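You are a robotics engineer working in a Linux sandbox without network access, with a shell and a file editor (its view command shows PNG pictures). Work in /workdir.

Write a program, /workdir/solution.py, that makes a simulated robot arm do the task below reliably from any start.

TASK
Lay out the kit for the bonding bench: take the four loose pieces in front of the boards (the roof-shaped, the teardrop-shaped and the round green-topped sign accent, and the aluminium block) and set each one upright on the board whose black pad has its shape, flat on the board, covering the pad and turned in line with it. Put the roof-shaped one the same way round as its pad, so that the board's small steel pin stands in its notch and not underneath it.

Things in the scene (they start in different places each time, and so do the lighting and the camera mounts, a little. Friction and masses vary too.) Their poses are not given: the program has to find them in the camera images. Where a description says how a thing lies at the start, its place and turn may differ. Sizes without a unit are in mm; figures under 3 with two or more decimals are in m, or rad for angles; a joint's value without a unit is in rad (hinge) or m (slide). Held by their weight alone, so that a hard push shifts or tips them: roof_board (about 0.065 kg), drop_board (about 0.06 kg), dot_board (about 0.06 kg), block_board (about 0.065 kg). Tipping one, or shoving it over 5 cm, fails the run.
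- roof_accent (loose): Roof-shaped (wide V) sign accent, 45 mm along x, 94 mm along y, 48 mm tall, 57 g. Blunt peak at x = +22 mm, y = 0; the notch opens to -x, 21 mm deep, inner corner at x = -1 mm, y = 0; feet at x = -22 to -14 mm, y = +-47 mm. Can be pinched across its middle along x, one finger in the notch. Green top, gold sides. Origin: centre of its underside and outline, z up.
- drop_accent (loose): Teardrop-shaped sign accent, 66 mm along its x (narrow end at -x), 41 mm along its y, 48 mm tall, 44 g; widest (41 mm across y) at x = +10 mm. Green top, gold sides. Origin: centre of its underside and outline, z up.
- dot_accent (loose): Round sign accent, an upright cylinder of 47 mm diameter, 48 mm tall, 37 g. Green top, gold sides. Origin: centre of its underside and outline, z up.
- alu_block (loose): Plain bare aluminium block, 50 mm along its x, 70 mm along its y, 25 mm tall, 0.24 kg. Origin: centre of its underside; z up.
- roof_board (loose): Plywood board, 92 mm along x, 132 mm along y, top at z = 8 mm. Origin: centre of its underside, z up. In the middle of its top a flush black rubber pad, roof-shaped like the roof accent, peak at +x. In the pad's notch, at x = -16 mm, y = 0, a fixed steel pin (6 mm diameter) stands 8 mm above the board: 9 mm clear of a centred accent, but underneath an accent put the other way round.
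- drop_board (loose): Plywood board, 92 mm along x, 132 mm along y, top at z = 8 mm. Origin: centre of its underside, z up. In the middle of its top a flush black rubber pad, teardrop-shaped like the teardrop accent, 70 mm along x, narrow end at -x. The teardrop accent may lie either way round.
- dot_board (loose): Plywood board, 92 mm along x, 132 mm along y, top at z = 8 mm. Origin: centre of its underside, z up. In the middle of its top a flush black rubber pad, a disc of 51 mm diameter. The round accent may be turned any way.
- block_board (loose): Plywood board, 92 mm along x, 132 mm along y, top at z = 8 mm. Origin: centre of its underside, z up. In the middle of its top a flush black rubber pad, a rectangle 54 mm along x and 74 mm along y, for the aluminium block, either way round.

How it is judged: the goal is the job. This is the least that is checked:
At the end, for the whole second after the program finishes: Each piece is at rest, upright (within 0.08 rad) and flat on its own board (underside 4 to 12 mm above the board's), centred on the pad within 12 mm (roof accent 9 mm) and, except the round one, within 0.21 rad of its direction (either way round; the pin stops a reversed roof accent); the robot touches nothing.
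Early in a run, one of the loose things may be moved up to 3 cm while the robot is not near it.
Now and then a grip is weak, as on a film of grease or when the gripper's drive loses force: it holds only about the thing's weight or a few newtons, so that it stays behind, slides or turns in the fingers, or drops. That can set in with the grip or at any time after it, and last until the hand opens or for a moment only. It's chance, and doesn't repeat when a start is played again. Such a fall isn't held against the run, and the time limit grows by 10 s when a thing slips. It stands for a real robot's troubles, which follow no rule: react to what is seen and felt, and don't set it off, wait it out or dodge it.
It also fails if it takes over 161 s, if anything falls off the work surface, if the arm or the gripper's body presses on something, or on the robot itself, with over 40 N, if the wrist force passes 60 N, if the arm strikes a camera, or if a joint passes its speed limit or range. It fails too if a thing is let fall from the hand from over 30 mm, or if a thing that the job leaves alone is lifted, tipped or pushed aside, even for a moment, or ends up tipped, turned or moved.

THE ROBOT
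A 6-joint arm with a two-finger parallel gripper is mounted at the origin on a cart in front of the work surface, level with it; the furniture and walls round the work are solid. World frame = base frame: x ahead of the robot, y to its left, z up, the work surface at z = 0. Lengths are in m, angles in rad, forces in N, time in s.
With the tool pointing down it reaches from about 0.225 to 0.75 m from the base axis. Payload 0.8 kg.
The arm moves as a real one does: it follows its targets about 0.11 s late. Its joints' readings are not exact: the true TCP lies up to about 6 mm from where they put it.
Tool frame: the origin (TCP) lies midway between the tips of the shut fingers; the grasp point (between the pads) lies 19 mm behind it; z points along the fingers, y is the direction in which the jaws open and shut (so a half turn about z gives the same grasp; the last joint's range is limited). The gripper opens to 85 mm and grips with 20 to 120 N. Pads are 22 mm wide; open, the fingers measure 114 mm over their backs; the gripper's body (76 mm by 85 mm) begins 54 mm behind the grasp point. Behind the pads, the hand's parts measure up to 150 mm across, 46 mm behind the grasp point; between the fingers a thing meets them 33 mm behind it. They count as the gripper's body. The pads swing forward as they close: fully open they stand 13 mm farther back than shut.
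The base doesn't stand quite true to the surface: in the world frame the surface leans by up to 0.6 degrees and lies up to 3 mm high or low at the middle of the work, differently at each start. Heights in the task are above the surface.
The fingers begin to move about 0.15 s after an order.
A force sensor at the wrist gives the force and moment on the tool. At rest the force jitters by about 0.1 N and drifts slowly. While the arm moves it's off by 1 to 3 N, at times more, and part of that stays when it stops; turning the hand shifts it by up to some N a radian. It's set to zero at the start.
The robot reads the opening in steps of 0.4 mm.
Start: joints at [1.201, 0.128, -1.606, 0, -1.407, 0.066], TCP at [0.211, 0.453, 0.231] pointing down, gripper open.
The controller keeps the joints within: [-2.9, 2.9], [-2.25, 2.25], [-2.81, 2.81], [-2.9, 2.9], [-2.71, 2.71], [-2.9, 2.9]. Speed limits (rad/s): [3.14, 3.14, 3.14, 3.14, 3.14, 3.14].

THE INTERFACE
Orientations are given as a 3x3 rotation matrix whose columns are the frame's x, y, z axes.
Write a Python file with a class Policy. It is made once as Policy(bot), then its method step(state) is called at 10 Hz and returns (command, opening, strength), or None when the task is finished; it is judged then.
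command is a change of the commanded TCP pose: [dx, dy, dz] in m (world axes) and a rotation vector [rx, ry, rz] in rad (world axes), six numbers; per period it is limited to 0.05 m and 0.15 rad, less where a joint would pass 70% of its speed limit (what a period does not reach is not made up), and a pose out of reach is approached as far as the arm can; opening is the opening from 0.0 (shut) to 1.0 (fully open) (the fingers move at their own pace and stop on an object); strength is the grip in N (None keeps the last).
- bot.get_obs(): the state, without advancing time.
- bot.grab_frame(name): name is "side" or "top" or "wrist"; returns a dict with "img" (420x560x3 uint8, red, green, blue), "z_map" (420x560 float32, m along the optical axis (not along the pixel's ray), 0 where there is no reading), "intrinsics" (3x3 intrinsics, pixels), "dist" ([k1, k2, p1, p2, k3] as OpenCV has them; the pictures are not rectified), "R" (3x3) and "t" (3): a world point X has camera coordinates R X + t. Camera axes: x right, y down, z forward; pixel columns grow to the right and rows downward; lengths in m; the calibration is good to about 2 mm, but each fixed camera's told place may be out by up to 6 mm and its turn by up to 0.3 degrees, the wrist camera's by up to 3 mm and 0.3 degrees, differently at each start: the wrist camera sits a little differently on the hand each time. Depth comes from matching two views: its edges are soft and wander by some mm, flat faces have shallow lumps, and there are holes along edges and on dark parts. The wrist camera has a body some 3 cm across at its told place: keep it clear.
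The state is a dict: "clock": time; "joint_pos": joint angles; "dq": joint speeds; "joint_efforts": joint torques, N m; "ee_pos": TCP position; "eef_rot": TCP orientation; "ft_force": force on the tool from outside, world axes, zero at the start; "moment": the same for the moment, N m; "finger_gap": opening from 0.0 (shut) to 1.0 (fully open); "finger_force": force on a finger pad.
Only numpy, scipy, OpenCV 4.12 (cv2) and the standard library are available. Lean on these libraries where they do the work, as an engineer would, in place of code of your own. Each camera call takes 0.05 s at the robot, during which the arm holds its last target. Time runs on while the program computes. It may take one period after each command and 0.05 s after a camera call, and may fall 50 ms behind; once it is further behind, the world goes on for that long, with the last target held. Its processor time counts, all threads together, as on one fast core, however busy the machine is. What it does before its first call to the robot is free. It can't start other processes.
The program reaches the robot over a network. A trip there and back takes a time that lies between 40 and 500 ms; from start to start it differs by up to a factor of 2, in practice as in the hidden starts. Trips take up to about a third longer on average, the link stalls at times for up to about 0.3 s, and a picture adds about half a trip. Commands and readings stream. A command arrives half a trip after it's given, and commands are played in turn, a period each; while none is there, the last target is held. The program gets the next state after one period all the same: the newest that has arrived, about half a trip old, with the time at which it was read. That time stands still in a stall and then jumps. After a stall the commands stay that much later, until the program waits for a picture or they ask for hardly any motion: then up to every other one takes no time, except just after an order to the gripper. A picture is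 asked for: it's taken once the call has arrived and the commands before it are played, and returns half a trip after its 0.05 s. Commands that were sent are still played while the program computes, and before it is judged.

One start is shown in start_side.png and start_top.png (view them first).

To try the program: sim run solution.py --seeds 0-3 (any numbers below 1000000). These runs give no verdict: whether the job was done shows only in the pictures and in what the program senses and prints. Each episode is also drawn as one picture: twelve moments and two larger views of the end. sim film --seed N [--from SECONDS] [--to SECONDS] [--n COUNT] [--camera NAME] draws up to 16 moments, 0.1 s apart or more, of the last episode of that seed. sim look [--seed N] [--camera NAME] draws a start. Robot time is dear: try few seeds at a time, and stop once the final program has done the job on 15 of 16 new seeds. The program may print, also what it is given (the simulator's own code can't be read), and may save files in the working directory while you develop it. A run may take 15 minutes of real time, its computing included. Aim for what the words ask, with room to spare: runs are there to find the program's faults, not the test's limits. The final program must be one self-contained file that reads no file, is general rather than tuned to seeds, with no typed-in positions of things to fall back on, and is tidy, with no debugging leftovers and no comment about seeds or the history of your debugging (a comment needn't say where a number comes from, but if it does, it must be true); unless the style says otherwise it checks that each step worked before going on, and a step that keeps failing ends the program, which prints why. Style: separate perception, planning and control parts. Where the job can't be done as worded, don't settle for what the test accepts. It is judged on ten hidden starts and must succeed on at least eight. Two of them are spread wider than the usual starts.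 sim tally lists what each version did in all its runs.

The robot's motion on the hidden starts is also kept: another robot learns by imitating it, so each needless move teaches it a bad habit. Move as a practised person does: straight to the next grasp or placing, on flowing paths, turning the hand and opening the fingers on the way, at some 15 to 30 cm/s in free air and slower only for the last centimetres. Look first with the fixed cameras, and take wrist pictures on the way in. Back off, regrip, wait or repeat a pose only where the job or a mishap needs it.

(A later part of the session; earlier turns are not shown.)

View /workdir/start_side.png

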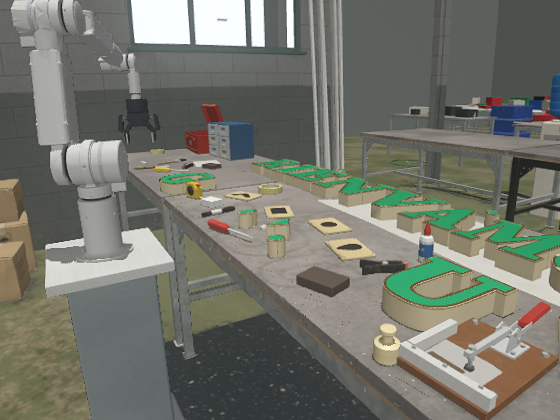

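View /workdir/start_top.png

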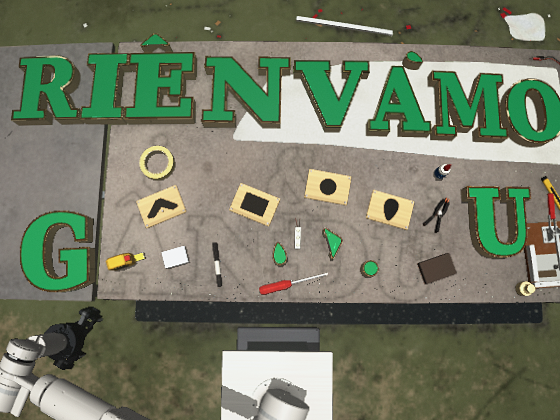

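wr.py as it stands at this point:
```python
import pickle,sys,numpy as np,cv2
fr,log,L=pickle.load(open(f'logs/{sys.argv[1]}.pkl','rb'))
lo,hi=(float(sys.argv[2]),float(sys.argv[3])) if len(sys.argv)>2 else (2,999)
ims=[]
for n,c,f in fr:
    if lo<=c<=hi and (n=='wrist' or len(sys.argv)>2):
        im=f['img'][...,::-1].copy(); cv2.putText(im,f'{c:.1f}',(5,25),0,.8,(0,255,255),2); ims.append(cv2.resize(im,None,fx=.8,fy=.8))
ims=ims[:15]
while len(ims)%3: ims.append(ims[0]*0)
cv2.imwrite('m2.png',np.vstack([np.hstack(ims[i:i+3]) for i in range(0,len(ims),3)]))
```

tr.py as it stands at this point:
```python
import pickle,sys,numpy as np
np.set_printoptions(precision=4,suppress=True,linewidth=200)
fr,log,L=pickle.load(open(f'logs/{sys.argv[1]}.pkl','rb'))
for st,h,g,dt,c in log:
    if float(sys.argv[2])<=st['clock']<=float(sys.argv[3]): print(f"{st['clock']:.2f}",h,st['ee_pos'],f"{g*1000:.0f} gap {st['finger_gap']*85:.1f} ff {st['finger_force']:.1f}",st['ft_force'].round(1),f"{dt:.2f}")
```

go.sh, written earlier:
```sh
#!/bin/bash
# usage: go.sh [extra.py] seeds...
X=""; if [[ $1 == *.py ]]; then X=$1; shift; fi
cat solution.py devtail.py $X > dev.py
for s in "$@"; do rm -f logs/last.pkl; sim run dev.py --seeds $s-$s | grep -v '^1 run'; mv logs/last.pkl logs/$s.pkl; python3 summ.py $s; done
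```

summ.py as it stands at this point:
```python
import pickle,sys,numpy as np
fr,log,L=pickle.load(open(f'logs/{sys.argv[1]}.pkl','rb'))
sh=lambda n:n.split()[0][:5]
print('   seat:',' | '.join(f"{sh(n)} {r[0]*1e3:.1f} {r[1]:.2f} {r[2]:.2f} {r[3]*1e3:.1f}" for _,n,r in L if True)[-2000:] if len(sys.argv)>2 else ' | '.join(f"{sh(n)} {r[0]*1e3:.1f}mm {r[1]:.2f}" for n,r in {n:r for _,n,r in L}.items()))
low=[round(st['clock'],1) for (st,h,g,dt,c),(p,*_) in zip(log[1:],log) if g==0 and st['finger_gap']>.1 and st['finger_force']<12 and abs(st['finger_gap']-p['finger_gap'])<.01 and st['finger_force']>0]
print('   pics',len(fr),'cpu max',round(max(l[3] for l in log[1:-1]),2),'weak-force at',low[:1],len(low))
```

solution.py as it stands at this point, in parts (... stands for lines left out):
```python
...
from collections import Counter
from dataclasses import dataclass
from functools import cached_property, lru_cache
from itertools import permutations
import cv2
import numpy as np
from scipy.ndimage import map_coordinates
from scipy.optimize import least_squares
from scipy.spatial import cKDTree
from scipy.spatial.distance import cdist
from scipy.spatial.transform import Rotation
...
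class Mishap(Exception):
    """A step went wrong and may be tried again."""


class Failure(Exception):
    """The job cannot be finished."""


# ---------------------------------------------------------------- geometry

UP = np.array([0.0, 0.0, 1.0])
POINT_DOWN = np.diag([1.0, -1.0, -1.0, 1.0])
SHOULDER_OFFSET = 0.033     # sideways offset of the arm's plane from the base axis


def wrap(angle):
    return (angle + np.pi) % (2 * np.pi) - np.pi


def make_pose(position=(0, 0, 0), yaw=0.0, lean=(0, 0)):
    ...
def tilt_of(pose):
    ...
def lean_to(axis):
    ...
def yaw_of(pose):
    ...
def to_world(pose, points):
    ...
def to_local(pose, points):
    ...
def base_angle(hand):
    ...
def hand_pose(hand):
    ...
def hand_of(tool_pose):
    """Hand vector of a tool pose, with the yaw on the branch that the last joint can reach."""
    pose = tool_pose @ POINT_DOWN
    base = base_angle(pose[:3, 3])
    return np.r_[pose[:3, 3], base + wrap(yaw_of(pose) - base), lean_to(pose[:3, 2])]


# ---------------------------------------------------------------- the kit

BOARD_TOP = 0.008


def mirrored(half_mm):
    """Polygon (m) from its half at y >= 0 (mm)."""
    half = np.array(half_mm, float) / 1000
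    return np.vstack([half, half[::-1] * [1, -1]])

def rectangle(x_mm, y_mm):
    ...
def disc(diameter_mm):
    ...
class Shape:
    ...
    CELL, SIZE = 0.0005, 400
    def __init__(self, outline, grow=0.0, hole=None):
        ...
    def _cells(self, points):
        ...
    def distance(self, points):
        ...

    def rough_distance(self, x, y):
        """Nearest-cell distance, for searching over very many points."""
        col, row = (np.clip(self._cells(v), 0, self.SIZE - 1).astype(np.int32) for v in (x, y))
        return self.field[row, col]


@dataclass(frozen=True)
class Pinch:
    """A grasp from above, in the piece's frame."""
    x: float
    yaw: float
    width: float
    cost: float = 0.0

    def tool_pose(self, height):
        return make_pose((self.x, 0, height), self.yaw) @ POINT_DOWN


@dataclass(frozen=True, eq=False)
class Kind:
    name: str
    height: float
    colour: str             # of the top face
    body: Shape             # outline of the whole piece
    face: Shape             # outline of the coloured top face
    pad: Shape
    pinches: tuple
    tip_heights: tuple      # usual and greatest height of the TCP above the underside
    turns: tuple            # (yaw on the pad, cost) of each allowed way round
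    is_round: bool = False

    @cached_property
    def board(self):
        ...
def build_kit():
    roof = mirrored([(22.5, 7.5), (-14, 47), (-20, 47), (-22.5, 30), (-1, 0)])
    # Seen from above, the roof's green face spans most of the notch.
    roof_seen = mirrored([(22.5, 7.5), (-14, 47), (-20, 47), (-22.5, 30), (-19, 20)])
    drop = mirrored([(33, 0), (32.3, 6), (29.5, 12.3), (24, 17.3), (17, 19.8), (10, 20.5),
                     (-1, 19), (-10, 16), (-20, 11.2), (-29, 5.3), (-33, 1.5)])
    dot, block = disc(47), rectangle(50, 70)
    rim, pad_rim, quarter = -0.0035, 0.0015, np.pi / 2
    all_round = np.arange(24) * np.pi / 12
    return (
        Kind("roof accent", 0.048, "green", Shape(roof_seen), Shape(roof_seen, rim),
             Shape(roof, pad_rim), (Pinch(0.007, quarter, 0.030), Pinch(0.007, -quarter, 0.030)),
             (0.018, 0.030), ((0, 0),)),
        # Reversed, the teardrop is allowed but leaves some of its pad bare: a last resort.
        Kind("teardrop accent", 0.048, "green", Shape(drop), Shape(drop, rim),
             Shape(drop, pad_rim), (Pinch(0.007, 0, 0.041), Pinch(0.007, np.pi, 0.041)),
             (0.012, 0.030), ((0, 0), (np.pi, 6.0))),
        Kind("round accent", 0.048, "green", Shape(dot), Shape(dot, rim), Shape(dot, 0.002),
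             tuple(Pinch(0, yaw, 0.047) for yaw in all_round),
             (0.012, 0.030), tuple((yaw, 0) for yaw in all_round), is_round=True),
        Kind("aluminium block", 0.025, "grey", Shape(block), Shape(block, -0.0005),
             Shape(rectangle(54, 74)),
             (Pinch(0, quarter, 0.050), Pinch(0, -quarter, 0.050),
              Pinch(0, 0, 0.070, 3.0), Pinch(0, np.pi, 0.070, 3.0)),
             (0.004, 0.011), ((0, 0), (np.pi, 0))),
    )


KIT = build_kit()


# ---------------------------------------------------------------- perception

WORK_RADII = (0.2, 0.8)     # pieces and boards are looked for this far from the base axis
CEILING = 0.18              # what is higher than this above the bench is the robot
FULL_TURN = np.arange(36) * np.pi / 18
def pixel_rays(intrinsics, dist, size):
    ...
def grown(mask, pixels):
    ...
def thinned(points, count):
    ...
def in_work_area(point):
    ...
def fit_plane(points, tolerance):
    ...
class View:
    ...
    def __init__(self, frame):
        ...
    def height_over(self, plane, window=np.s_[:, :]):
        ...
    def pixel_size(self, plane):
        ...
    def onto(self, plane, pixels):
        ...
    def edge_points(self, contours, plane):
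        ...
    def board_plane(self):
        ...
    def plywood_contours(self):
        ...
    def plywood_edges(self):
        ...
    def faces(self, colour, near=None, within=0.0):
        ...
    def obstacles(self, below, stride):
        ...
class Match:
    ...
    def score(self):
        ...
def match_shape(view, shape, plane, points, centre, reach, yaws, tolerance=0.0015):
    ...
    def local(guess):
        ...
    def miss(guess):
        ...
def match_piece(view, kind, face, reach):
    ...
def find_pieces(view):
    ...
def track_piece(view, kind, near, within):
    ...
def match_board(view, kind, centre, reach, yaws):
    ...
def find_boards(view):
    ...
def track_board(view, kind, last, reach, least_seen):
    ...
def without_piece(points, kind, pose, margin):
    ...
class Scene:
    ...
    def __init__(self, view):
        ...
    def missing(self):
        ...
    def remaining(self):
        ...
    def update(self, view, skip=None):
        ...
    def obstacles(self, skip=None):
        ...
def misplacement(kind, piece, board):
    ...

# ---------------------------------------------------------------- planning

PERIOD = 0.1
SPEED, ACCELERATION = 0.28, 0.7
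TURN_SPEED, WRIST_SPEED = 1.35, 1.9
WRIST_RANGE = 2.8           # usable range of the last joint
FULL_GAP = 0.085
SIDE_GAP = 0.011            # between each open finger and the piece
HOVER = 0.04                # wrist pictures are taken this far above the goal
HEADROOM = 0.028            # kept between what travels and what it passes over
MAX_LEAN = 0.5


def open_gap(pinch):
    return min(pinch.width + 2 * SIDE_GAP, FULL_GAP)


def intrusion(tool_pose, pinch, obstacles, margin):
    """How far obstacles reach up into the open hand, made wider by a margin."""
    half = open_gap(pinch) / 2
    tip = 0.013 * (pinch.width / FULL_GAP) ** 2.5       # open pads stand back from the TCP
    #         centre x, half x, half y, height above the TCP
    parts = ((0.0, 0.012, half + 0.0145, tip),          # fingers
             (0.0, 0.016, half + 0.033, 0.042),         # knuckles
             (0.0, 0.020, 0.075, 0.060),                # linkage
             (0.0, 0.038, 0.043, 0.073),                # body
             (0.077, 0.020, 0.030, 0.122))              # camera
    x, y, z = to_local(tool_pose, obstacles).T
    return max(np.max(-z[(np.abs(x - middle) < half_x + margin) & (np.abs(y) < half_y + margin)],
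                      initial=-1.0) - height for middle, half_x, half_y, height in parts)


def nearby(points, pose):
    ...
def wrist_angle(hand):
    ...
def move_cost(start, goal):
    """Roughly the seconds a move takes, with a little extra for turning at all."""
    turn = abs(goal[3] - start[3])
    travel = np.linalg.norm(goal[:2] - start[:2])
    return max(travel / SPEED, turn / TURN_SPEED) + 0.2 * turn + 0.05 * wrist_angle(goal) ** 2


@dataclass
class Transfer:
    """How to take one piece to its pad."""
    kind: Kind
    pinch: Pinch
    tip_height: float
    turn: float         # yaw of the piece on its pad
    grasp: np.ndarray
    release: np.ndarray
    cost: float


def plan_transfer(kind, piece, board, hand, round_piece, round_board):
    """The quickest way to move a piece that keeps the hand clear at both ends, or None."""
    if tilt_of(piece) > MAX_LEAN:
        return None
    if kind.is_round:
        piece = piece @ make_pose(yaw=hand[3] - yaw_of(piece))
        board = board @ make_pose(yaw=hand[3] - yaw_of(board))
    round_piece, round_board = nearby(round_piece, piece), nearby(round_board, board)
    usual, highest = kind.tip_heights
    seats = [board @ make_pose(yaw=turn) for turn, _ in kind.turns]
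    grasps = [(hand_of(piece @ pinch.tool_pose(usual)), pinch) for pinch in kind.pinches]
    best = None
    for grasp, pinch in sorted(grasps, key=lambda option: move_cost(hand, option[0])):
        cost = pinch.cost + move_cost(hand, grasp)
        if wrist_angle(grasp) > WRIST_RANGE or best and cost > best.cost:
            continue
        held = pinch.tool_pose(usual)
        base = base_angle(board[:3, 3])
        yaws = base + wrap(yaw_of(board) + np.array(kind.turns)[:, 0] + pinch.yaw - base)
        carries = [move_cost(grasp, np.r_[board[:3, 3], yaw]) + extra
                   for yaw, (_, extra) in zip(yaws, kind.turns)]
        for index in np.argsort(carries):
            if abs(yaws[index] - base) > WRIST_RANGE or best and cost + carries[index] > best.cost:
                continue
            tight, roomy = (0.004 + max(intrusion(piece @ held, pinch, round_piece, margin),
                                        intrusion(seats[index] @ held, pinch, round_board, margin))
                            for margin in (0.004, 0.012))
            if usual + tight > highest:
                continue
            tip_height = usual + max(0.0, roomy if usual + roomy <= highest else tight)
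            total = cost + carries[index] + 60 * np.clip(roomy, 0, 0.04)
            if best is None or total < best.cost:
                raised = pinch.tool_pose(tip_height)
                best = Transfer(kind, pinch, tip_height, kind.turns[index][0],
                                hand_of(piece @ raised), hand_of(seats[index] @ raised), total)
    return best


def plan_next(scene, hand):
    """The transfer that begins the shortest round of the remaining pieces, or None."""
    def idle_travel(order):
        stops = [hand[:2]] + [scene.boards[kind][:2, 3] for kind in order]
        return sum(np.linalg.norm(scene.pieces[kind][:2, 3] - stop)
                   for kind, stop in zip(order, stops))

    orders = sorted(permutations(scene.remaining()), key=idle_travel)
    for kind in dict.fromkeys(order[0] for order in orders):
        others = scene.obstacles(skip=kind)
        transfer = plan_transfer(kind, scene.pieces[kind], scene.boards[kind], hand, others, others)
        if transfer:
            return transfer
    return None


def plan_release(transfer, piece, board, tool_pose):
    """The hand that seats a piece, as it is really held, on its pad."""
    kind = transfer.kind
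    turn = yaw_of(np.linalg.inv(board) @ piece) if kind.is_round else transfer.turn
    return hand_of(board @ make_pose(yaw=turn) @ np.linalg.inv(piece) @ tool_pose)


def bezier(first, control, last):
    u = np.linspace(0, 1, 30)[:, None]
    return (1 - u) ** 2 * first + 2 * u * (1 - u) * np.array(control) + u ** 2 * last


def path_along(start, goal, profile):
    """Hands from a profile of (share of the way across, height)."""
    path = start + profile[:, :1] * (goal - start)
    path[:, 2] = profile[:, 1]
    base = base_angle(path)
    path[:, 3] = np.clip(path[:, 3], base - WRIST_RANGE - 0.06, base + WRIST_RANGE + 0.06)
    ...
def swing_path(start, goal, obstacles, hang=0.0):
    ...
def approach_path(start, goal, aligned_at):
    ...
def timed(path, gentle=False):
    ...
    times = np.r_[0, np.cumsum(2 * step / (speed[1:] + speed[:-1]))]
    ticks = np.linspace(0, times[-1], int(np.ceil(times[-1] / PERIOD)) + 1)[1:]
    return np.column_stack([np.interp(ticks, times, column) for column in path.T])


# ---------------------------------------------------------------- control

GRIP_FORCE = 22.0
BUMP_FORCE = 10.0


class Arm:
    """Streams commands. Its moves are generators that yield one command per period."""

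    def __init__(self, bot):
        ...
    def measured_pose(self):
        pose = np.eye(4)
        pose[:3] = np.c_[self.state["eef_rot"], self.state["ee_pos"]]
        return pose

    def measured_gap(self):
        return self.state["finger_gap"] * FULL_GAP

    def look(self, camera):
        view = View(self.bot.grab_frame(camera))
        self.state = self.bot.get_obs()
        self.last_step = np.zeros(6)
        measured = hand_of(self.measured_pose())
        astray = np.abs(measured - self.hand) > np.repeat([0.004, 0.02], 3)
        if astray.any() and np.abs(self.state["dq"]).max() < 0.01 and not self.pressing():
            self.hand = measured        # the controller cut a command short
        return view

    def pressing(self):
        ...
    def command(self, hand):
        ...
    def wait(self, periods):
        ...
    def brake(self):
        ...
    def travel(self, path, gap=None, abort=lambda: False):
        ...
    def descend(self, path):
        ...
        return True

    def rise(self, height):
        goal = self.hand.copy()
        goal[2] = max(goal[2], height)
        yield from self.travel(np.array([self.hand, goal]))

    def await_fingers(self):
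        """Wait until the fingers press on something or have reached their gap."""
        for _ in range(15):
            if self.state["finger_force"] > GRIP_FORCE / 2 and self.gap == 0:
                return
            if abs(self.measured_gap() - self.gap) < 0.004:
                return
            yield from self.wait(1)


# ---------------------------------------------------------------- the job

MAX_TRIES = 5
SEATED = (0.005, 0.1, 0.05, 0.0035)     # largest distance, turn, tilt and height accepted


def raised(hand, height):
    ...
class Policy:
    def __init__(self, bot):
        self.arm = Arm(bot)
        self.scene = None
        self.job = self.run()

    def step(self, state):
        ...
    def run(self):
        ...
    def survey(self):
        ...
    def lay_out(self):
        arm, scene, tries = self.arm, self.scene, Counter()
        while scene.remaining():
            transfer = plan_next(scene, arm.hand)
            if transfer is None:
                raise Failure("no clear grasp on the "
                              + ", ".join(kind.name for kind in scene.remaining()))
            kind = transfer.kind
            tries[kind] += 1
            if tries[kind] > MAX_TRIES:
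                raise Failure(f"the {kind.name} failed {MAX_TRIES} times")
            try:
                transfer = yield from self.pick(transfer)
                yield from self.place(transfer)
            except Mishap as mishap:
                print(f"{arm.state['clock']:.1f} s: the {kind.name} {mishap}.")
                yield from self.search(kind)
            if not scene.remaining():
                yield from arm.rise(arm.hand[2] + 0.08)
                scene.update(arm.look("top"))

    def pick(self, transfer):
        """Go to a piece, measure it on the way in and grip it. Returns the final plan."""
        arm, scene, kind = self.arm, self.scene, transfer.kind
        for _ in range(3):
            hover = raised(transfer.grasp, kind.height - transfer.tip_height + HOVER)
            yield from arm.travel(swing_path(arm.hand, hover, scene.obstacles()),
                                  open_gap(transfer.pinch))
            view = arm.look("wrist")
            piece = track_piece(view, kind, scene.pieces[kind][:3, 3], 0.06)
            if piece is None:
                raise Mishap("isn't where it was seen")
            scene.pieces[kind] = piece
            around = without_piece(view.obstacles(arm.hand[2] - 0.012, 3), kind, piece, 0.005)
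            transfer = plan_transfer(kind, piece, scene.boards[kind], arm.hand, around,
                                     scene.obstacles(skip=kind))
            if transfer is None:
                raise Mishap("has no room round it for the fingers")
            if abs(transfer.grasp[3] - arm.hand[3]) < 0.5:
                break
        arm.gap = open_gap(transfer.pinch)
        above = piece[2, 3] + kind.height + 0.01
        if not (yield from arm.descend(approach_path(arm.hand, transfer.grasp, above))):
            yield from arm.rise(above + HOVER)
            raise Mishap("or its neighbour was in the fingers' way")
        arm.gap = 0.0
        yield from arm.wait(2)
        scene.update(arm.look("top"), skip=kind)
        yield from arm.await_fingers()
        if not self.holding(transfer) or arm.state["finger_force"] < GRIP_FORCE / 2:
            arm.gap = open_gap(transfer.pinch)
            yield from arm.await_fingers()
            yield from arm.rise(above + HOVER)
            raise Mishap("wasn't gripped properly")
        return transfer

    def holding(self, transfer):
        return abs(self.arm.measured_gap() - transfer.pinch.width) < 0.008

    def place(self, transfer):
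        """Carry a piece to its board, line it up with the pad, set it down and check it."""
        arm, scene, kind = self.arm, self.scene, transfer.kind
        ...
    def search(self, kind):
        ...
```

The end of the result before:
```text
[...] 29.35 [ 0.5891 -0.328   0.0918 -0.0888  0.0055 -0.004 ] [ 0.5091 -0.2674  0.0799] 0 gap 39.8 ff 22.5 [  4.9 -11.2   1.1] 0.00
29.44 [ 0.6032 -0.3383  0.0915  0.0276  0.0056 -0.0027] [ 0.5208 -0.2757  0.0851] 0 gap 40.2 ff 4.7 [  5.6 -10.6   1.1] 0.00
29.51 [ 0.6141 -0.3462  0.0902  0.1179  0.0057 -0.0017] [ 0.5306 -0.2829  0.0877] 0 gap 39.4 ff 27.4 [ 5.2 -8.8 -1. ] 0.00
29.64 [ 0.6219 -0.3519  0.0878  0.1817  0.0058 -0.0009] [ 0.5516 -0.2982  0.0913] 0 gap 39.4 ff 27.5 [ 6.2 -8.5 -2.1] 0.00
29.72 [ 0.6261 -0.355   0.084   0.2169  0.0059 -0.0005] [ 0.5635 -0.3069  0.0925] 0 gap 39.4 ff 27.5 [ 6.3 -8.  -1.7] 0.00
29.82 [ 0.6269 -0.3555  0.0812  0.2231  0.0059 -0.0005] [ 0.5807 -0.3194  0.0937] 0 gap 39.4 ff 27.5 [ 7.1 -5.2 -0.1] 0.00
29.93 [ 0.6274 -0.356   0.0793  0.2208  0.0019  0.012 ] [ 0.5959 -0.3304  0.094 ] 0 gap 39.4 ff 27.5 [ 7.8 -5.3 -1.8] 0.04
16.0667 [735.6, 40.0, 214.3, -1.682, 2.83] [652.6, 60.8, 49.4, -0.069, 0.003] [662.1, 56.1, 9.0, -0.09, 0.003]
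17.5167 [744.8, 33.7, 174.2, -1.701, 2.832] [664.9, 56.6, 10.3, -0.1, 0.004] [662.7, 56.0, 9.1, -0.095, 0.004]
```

```bash
cd /workdir; python3 - <<'E'
s=open('solution.py').read()
def rep(a,b,n=1):
    global s
    assert s.count(a)>=1,a
    s=s.replace(a,b)
def between(a,b,new):
    global s
    i=s.index(a); j=s.index(b,i) if b else len(s); s=s[:i]+new+s[j:]
between('@dataclass(frozen=True)\nclass Pinch','@dataclass(frozen=True, eq=False)','''@dataclass(frozen=True)
class Pinch:
    """A grasp from above, in the piece's frame."""
    x: float
    y: float
    yaw: float
    width: float
    opening: float      # of the fingers on the way in and out
    cost: float

    def tool_pose(self, height):
        return make_pose((self.x, self.y, height), self.yaw) @ POINT_DOWN


def pinches(x, y, jaw_angle, width, cost=0.0):
    """The pinches across one line: the hand either way round, opened freely or only just."""
    return tuple(Pinch(x, y, jaw_angle + turn, width, min(width + play, FULL_GAP), cost + extra)
                 for turn in (np.pi / 2, -np.pi / 2) for play, extra in ((0.022, 0), (0.012, 1.5)))


''')
rep("BOARD_TOP = 0.008\n","BOARD_TOP = 0.008\n")
rep("SHOULDER_OFFSET = 0.033 ","FULL_GAP = 0.085            # of the open fingers\nSHOULDER_OFFSET = 0.033 ")
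rep("UP = np.array([0.0, 0.0, 1.0])\n","")
rep("FULL_GAP = 0.085\nSIDE_GAP = 0.011            # between each open finger and the piece\n","")
between('    return (\n        Kind("roof','KIT = build_kit','''    return (
        Kind("roof accent", 0.048, "green", Shape(roof_seen), Shape(roof_seen, rim),
             Shape(roof, pad_rim),
             pinches(0.007, 0, 0, 0.030)
             + pinches(-0.007, 0.025, 0.69, 0.020, 4) + pinches(-0.007, -0.025, -0.69, 0.020, 4),
             (0.018, 0.030), ((0, 0),)),
        # Reversed, the teardrop is allowed but leaves some of its pad bare: a last resort.
        Kind("teardrop accent", 0.048, "green", Shape(drop), Shape(drop, rim), Shape(drop, pad_rim),
             pinches(0.007, 0, quarter, 0.041) + pinches(0, 0, 0, 0.066, 8),
             (0.012, 0.030), ((0, 0), (np.pi, 6))),
        Kind("round accent", 0.048, "green", Shape(dot), Shape(dot, rim), Shape(dot, 0.002),
             sum((pinches(0, 0, angle, 0.047) for angle in all_round[:12]), ()),
             (0.012, 0.030), tuple((yaw, 0) for yaw in all_round), is_round=True),
        Kind("aluminium block", 0.025, "grey", Shape(block), Shape(block, -0.0005),
             Shape(rectangle(54, 74)),
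             pinches(0, 0, 0, 0.050) + pinches(0, 0, quarter, 0.070, 3),
             (0.004, 0.012), ((0, 0), (np.pi, 0))),
    )


''')
between('def open_gap','def intrusion','')
import re
s=s.replace("open_gap(pinch)","pinch.opening").replace("open_gap(transfer.pinch)","transfer.pinch.opening")
rep("""    turn: float         # yaw of the piece on its pad
    grasp: np.ndarray
    release: np.ndarray
    cost: float
""","""    grasp: np.ndarray
    release_yaw: float
    cost: float

    @property
    def hold(self):
        \"\"\"Pose of the tool in the piece's frame.\"\"\"
        return self.pinch.tool_pose(self.tip_height)
""")
rep("""                raised = pinch.tool_pose(tip_height)
                best = Transfer(kind, pinch, tip_height, kind.turns[index][0],
                                hand_of(piece @ raised), hand_of(seats[index] @ raised), total)
""","""                best = Transfer(kind, pinch, tip_height,
                                hand_of(piece @ pinch.tool_pose(tip_height)), yaws[index], total)
""")
between("    orders = sorted(permutations","def bezier",'''    orders = sorted(permutations(scene.remaining()), key=idle_travel)
    firsts = list(dict.fromkeys(order[0] for order in orders))
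    # Where the rough top view shows no room, the wrist camera may yet find some.
    options = [(kind, scene.obstacles(skip=kind)) for kind in firsts] + [(firsts[0], NOTHING)]
    transfers = (plan_transfer(kind, scene.pieces[kind], scene.boards[kind], hand, around, around)
                 for kind, around in options)
    return next(filter(None, transfers), None)


def plan_release(kind, hold, board, yaw):
    """The hand that seats a piece on its pad, turned as near to a given yaw as the pad allows.

    hold is the pose of the tool in the piece's frame.
    """
    turns = [turn for turn, _ in kind.turns]
    if kind.is_round:
        turns = [yaw - yaw_of(board @ hold @ POINT_DOWN)]
    return min((hand_of(board @ make_pose(yaw=turn) @ hold) for turn in turns),
               key=lambda hand: abs(hand[3] - yaw))


''')
rep("MAX_LEAN = 0.5\n","MAX_LEAN = 0.5\nNOTHING = np.empty((0, 3))\n")
rep("GRIP_FORCE = 22.0","GRIP_FORCE = 20.0")
rep('''    def look(self, camera):''','''    def is_empty(self):
        return self.measured_gap() < 0.01

    def look(self, camera):''')
between("    def await_fingers","# ------------",'''    def await_fingers(self):
        """Wait until the fingers press on something or have reached their gap."""
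        for _ in range(15):
            if self.state["finger_force"] > GRIP_FORCE / 2 and self.gap == 0:
                return
            if abs(self.measured_gap() - self.gap) < 0.004:
                return
            yield from self.wait(1)


''')
between("            try:\n                transfer = yield from self.pick","    def pick",'''            try:
                transfer = yield from self.pick(transfer)
                yield from self.carry(transfer)
                yield from self.place(transfer)
            except Mishap as mishap:
                print(f"{arm.state['clock']:.1f} s: the {kind.name} {mishap}.")
            if not scene.remaining():
                yield from arm.rise(arm.hand[2] + 0.08)
                scene.update(arm.look("top"))

''')
rep('''            piece = track_piece(view, kind, scene.pieces[kind][:3, 3], 0.06)
            if piece is None:
                raise Mishap("isn't where it was seen")
''','''            piece = track_piece(view, kind, scene.pieces[kind][:3, 3], 0.15)
            if piece is None:
                yield from self.search(kind)
                raise Mishap("wasn't where it was expected")
''')
rep("if not self.holding(transfer) or arm.state[\"finger_force\"] < GRIP_FORCE / 2:","""if (abs(arm.measured_gap() - transfer.pinch.width) > 0.008
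                or arm.state["finger_force"] < GRIP_FORCE / 2):""")
between("    def holding",None,'''    def carry(self, transfer):
        """Take the held piece to just above its pad, watching that it stays in the fingers."""
        arm, scene, kind = self.arm, self.scene, transfer.kind
        hover = raised(plan_release(kind, transfer.hold, scene.boards[kind], transfer.release_yaw),
                       HOVER)
        for _ in range(3):
            gap = arm.measured_gap()
            path = swing_path(arm.hand, hover, scene.obstacles(skip=kind), transfer.tip_height)

            def fingers_closing():
                if arm.measured_gap() < gap - 0.005:
                    return True
                scene.pieces[kind] = arm.measured_pose() @ np.linalg.inv(transfer.hold)
                return False

            if (yield from arm.travel(path, abort=fingers_closing)):
                return
            yield from self.check_hold(transfer)
        raise Failure(f"the {kind.name} keeps shifting in the fingers")

    def check_hold(self, transfer):
        """Let the fingers settle. If they are empty, note where the piece will have fallen."""
        arm, scene, kind = self.arm, self.scene, transfer.kind
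        yield from arm.await_fingers()
        if arm.is_empty():
            last = scene.pieces[kind]
            scene.pieces[kind] = make_pose((*last[:2, 3], scene.boards[kind][2, 3]), yaw_of(last))
            arm.gap = transfer.pinch.opening
            yield from arm.wait(1)
            scene.update(arm.look("top"))
            raise Mishap("slipped out of the fingers")

    def place(self, transfer):
        """Line the piece up with the pad as it is really held, set it down and check it."""
        arm, scene, kind = self.arm, self.scene, transfer.kind
        view = arm.look("wrist")
        yield from self.check_hold(transfer)
        tool_pose = view.pose @ arm.tool_in_camera
        piece = track_piece(view, kind, tool_pose[:3, 3], 0.05)
        board = track_board(view, kind, scene.boards[kind], 0.044, 0.25)
        if piece is None or board is None:
            raise Failure(f"can't see the held {kind.name} and its board")
        scene.boards[kind] = board
        release = plan_release(kind, np.linalg.inv(piece) @ tool_pose, board, arm.hand[3])
        yield from arm.descend(approach_path(arm.hand, release, release[2] + 0.015))
        yield from arm.wait(1)
        arm.gap = transfer.pinch.opening
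        yield from arm.wait(3)
        view = arm.look("wrist")
        yield from arm.await_fingers()
        piece = track_piece(view, kind, board[:3, 3], 0.1)
        scene.pieces[kind] = board if piece is None else piece
        if piece is None or np.any(np.abs(misplacement(kind, piece, board)) > SEATED):
            raise Mishap("isn't seated on its pad")
        scene.placed.add(kind)

    def search(self, kind):
        """Find a lost piece: from higher up, then from the top with the arm out of the way."""
        arm, scene = self.arm, self.scene
        if kind in scene.update(arm.look("top")):
            return
        yield from arm.rise(0.2)
        piece = track_piece(arm.look("wrist"), kind, arm.hand[:3], 0.4)
        if piece is not None:
            scene.pieces[kind] = piece
            return
        yield from arm.travel(swing_path(arm.hand, self.home, scene.obstacles()))
        if kind not in scene.update(arm.look("top")):
            raise Failure(f"can't find the {kind.name} standing anywhere")
''')
rep("        self.scene = None\n","        self.home = self.arm.hand\n        self.scene = None\n")
open('solution.py','w').write(s)
E
cat > summ.py <<'E'
import pickle,sys,numpy as np
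fr,log,L=pickle.load(open(f'logs/{sys.argv[1]}.pkl','rb'))
sh=lambda n:n.split()[0][:5]
print('   seat(last seen):',' | '.join(f"{sh(n)} {r[0]*1e3:.1f}mm {r[1]:.2f}" for n,r in {n:r for _,n,r in L}.items()))
ev=[];grips=[]
for (st,h,g,dt,c),(p,ph,pg,*_) in zip(log[1:],log):
    if g==0 and pg==0 and p['finger_force']>10 and abs(st['finger_force']-p['finger_force'])>4: ev.append((round(st['clock'],1),round(st['finger_force'])))
    if g==0 and pg>0: grips.append((round(st['clock']),round(pg*1000),round(h[2]*1000)))
print('   pics',len(fr),'cpu',round(max(l[3] for l in log[1:-1]),2),'grips',grips,'force jumps',ev,'q6',round(max(abs(l[0]['joint_pos'][5]) for l in log),2))
E
./go.sh 2 4 8 9 10 15
```

```text
seed 2: ran (34.06 s, 0.46 s of it while the program computed)
  peaks (forces smoothed over 0.04 s; joint_speed as a share of its limit): {'wrist_N': 6.71, 'joint_speed': 0.53}
  printed:
    All four pieces are on their pads.
seed 2 drawn, picture: /workdir/pics/film_21_2.png
   seat(last seen): roof 2.9mm 0.05 | round 0.6mm 0.00 | alumi 2.9mm 0.00 | teard 1.3mm 0.00
   pics 19 cpu 0.23 grips [(3, 63, 30), (11, 52, 22), (19, 72, 11), (27, 69, 15)] force jumps [] q6 2.54
seed 4: ran (35.41 s, 0.92 s of it while the program computed)
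  peaks (forces smoothed over 0.04 s; joint_speed as a share of its limit): {'wrist_N': 6.32, 'joint_speed': 0.51}
  printed:
    All four pieces are on their pads.
seed 4 drawn, picture: /workdir/pics/film_22_4.png
   seat(last seen): roof 0.5mm 0.06 | round 0.7mm 0.00 | alumi 1.9mm 0.04 | teard 1.8mm 0.01
   pics 19 cpu 0.17 grips [(4, 63, 26), (13, 52, 33), (20, 72, 9), (29, 69, 29)] force jumps [] q6 2.62
seed 8: ran (33.38 s, 0.82 s of it while the program computed)
  peaks (forces smoothed over 0.04 s; joint_speed as a share of its limit): {'wrist_N': 6.38, 'joint_speed': 0.42}
  printed:
    All four pieces are on their pads.
seed 8 drawn, picture: /workdir/pics/film_23_8.png
   seat(last seen): roof 1.7mm 0.03 | teard 0.9mm 0.01 | round 1.4mm 0.00 | alumi 2.9mm 0.00
   pics 19 cpu 0.16 grips [(4, 72, 11), (13, 63, 21), (20, 52, 32), (27, 69, 24)] force jumps [] q6 1.56
seed 9: ran (35.31 s, 0.82 s of it while the program computed)
  peaks (forces smoothed over 0.04 s; joint_speed as a share of its limit): {'wrist_N': 6.4, 'joint_speed': 0.4}
  printed:
    All four pieces are on their pads.
seed 9 drawn, picture: /workdir/pics/film_24_9.png
   seat(last seen): teard 2.2mm 0.02 | round 1.1mm 0.00 | alumi 2.2mm 0.06 | roof 4.0mm 0.05
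   pics 19 cpu 0.15 grips [(4, 52, 23), (13, 72, 11), (20, 63, 33), (28, 69, 29)] force jumps [] q6 2.44
seed 10: ran (37.64 s, 0.97 s of it while the program computed)
  peaks (forces smoothed over 0.04 s; joint_speed as a share of its limit): {'wrist_N': 6.35, 'joint_speed': 0.48}
  printed:
    scipy/optimize/_lsq/common.py:113: RuntimeWarning: invalid value encountered in divide
      p_norm = norm(suf / denom)
    scipy/optimize/_lsq/common.py:115: RuntimeWarning: invalid value encountered in divide
      phi_prime = -np.sum(suf ** 2 / denom**3) / p_norm
    20.3 s: the round accent has no room round it for the fingers.
    All four pieces are on their pads.
seed 10 drawn, picture: /workdir/pics/film_25_10.png
   seat(last seen): roof 0.2mm 0.01 | round 1.3mm 0.00 | alumi 3.0mm 0.01 | teard 1.5mm 0.00
   pics 20 cpu 0.4 grips [(4, 63, 28), (14, 72, 15), (22, 69, 22), (30, 52, 30)] force jumps [] q6 2.62
seed 15: ran (36.43 s, 0.84 s of it while the program computed)
  peaks (forces smoothed over 0.04 s; joint_speed as a share of its limit): {'wrist_N': 6.71, 'joint_speed': 0.38}
  printed:
    All four pieces are on their pads.
seed 15 drawn, picture: /workdir/pics/film_26_15.png
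   seat(last seen): roof 0.6mm 0.02 | teard 1.6mm 0.00 | round 1.7mm 0.00 | alumi 4.2mm 0.02
   pics 19 cpu 0.18 grips [(4, 62, 9), (13, 69, 16), (21, 63, 21), (29, 52, 28)] force jumps [] q6 1.66
```

```bash
cd /workdir; python3 wr.py 10; python3 - <<'E'
import pickle,numpy as np,solution as S,warnings
np.set_printoptions(precision=4,suppress=True,linewidth=200)
fr,log,L=pickle.load(open('logs/10.pkl','rb'))
def d(p): return None if p is None else (p[:3,3]*1000).round(1).tolist()+[round(S.yaw_of(p),3),round(S.tilt_of(p),3)]
sc=S.Scene(S.View(fr[1][2]))
for n,c,f in fr:
    if n=='wrist' and 19<c<22:
        v=S.View(f); k=S.KIT[2]; p=S.track_piece(v,k,sc.pieces[k][:3,3],.15); print(c,d(v.pose),d(p),d(v.bench))
        hz=v.pose[2,3]-.1426
        a=S.without_piece(v.obstacles(hz-.012,3),k,p,.005); l=S.to_local(p,a); r=np.hypot(l[:,0],l[:,1]); print(hz,l[r<.06][l[r<.06][:,2]>.02])
E
python3 tr.py 10 19 21.5
```

View /workdir/m2.png

```text
20.275 [557.7, 86.3, 237.8, -0.691, 2.841] [505.1, 26.7, 4.0, -0.021, 0.008] [524.9, 53.2, 3.3, -0.0, 0.008]
0.09520014200499805 [[-0.0286  0.0006  0.0292]
 [ 0.006  -0.0303  0.0251]
 [ 0.0042 -0.0289  0.03  ]
 [-0.0276 -0.0087  0.0323]
 [-0.0319 -0.016   0.0204]
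 [-0.022  -0.0279  0.0253]
 [-0.0152 -0.0257  0.0355]]
21.3667 [558.4, 81.8, 240.7, -0.641, 2.846] [505.8, 26.4, 4.0, -0.118, 0.008] [528.4, 45.9, 3.3, 0.0, 0.008]
0.09806485137371249 [[-0.0327 -0.0095  0.0225]
 [-0.0305 -0.011   0.0267]
 [-0.0017 -0.0304  0.0298]
 [-0.0244 -0.021   0.0287]
 [-0.0078 -0.0332  0.0237]
 [-0.0215 -0.0277  0.0245]
 [-0.0175 -0.0256  0.0317]
 [-0.0182 -0.0302  0.0234]
 [-0.0167 -0.0318  0.0222]]
19.02 [0.5287 0.15   0.0951 1.3562 0.0089 0.0071] [0.5572 0.2841 0.0829] 69 gap 72.2 ff 0.0 [ 0.4 -0.2 -1. ] 0.00
19.12 [0.523  0.1229 0.0974 1.2644 0.0088 0.0073] [0.5512 0.255  0.0874] 69 gap 69.1 ff 0.0 [-1.3 -0.5 -0.6] 0.00
19.23 [0.5173 0.0957 0.0993 1.1724 0.0088 0.0075] [0.5456 0.2277 0.0901] 69 gap 69.1 ff 0.0 [ 0.4 -2.8 -0.6] 0.00
19.31 [0.5121 0.0707 0.1001 1.0877 0.0087 0.0077] [0.5408 0.205  0.092 ] 69 gap 69.1 ff 0.0 [-0.5 -1.3 -0.2] 0.00
19.40 [0.5081 0.0512 0.0996 1.0217 0.0087 0.0078] [0.5356 0.1801 0.0941] 69 gap 69.1 ff 0.0 [ 0.4 -0.6  1.5] 0.00
19.52 [0.5052 0.0374 0.0975 0.9749 0.0087 0.0079] [0.529  0.1484 0.0968] 69 gap 69.1 ff 0.0 [-1.  -0.4  0.9] 0.00
19.62 [0.5036 0.0298 0.0936 0.9492 0.0086 0.008 ] [0.5233 0.1214 0.0991] 69 gap 69.1 ff 0.0 [-0.6 -0.7  0.5] 0.00
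19.72 [0.5033 0.0285 0.0906 0.9449 0.0086 0.008 ] [0.5177 0.0947 0.1008] 69 gap 69.1 ff 0.0 [ 1.3  1.3 -0.4] 0.00
19.82 [0.5037 0.0281 0.0939 0.9449 0.0085 0.0061] [0.5127 0.0705 0.1016] 69 gap 69.1 ff 0.0 [-0.3  0.1  2.3] 0.40
20.58 [0.5046 0.0271 0.1012 0.9449 0.008  0.0012] [0.5035 0.0288 0.091 ] 69 gap 69.1 ff 0.0 [-0.1  0.3  0.3] 0.00
20.72 [ 0.505   0.0266  0.0954  0.9449  0.0078 -0.0012] [0.5034 0.0288 0.0909] 69 gap 69.1 ff 0.0 [-0.   0.3  0.2] 0.00
20.76 [ 0.505   0.0266  0.092   0.9449  0.0078 -0.0013] [0.5034 0.0288 0.0909] 69 gap 69.1 ff 0.0 [-0.2  0.2 -0.1] 0.00
20.89 [ 0.5052  0.0265  0.0889  0.9449  0.0078 -0.0013] [0.5034 0.0286 0.091 ] 69 gap 69.1 ff 0.0 [-0.1  0.2 -0. ] 0.05
21.48 [ 0.5055  0.0262  0.0797  0.9449  0.0077 -0.0013] [0.5051 0.0266 0.0924] 69 gap 69.1 ff 0.0 [ 0.2  0.4 -0.2] 0.00
```

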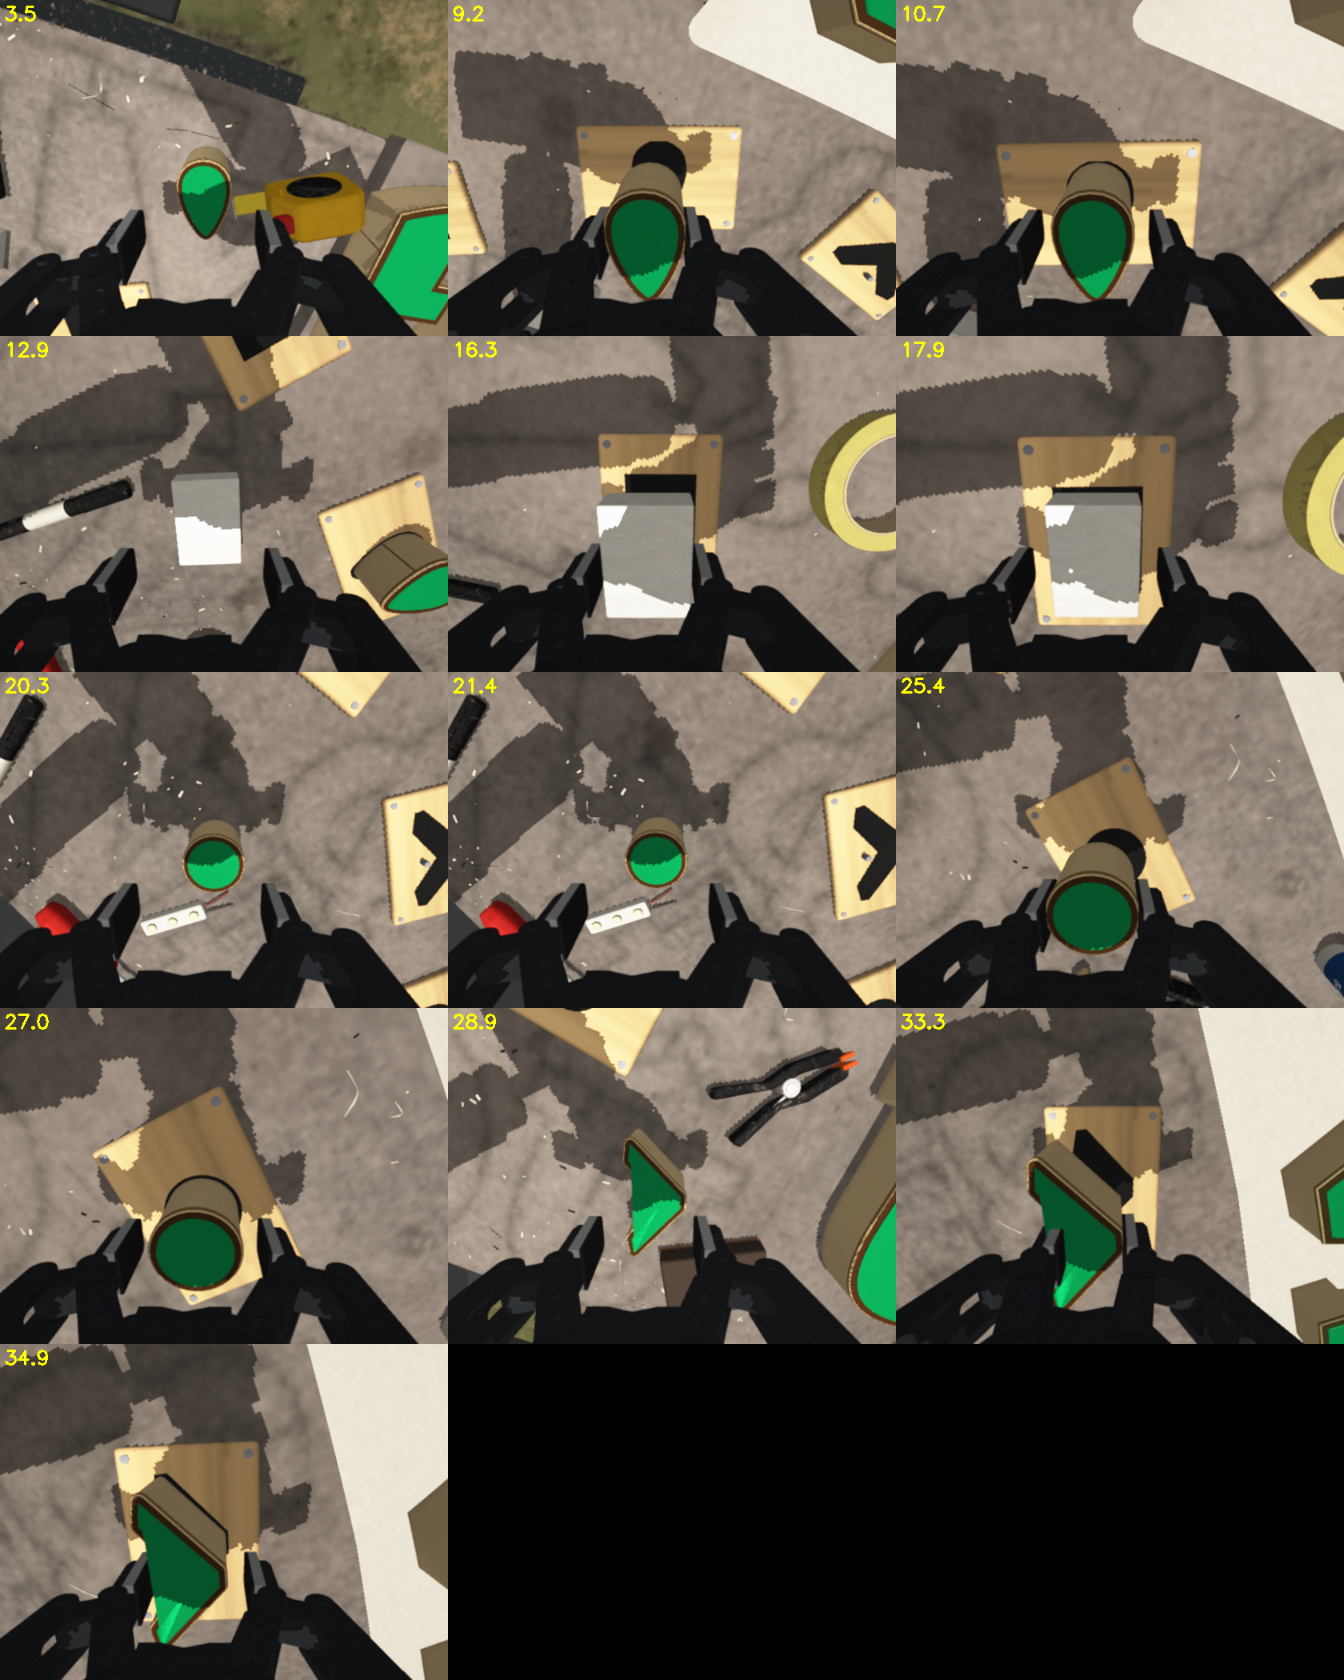

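```bash
cd /workdir; python3 - <<'E'
import pickle,numpy as np,solution as S,glob
from scipy.optimize import least_squares
np.set_printoptions(precision=4,suppress=True,linewidth=200)
Q=[];P=[]
for s in (0,1,2,4,8,9,10,15):
    fr,log,L=pickle.load(open(f'logs/{s}.pkl','rb'))
    Q+=[l[0]['joint_pos'] for l in log]; P+=[np.r_[l[0]['ee_pos'],l[0]['eef_rot'][:,2]] for l in log]
    top=S.View(fr[1][2]); out=[]
    for n,c,f in fr[2:]:
        if n=='wrist':
            v=S.View(f); p=v.pose[:3,3]+v.pose[:3,2]*.2
            out.append(S.to_local(top.bench,p)[2]-S.to_local(v.bench,p)[2])
    print(s,(np.array(out).reshape(-1)[:12]*1000).round(1))
Q=np.array(Q);P=np.array(P)
def res(x):
    d1,a2,a3,o3,L,off=x
    W=P[:,:3]-L*P[:,3:]; r=W[:,0]*np.cos(Q[:,0])+W[:,1]*np.sin(Q[:,0]); lat=-W[:,0]*np.sin(Q[:,0])+W[:,1]*np.cos(Q[:,0])
    t2=-Q[:,1]; t3=t2-Q[:,2]
    return np.r_[a2*np.sin(t2)+a3*np.sin(t3)+o3*np.cos(t3)-r, d1+a2*np.cos(t2)+a3*np.cos(t3)-o3*np.sin(t3)-W[:,2],lat-off]
r=least_squares(res,[.2,.4,.4,0,.3,0]); print(r.x,np.abs(r.fun).max()); print(Q.min(0),Q.max(0))
d1,a2,a3,o3,L,off=r.x
for z in (.02,.06,.1,.15,.2): print(z,np.sqrt((a2+np.hypot(a3,o3))**2-(z+L-d1)**2))
E
```

```text
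0 [0.4 0.4 0.3 0.2 0.3 0.1 0.2 0.2 0.1 0.3 0.5 0.4]
1 [1.7 4.3 4.5 3.5 3.1 3.3 2.5 3.7 3.9 3.2 2.3 2.9]
2 [-2.1 -2.6 -2.8 -2.5 -2.  -2.2 -1.6 -2.1 -2.3 -1.9 -2.8 -2.9]
4 [6.6 6.8 6.7 6.7 6.5 6.4 6.5 7.4 7.4 6.4 6.9 6.9]
8 [0.9 1.4 1.1 1.5 1.3 1.1 1.1 1.3 1.2 1.1 0.9 0.7]
9 [4.9 4.4 4.2 4.1 4.3 4.1 4.3 4.1 4.  4.5 4.6 4.5]
10 [-1.7  0.4  0.3 -0.3 -0.8 -0.9  0.3  0.3  1.9  1.9  2.3  1.4]
15 [ 8.9  9.9  9.8  9.8 10.1 10.  11.9 11.2 11.2 10.7 11.4 11.3]
[ 0.9831 -1.8531  0.0439 -0.6794 -0.1582 -0.0316] 0.28160925339433107
[-0.6903  0.0919 -2.0251 -0.0496 -1.44   -2.6196] [ 1.2007  0.946  -0.8446  0.0143 -0.8895  2.4437]
0.02 0.34154550925588556
0.06 0.4525066583071078
0.1 0.5382111265401979
0.15 0.6255456760948178
0.2 0.6985295763460391
```

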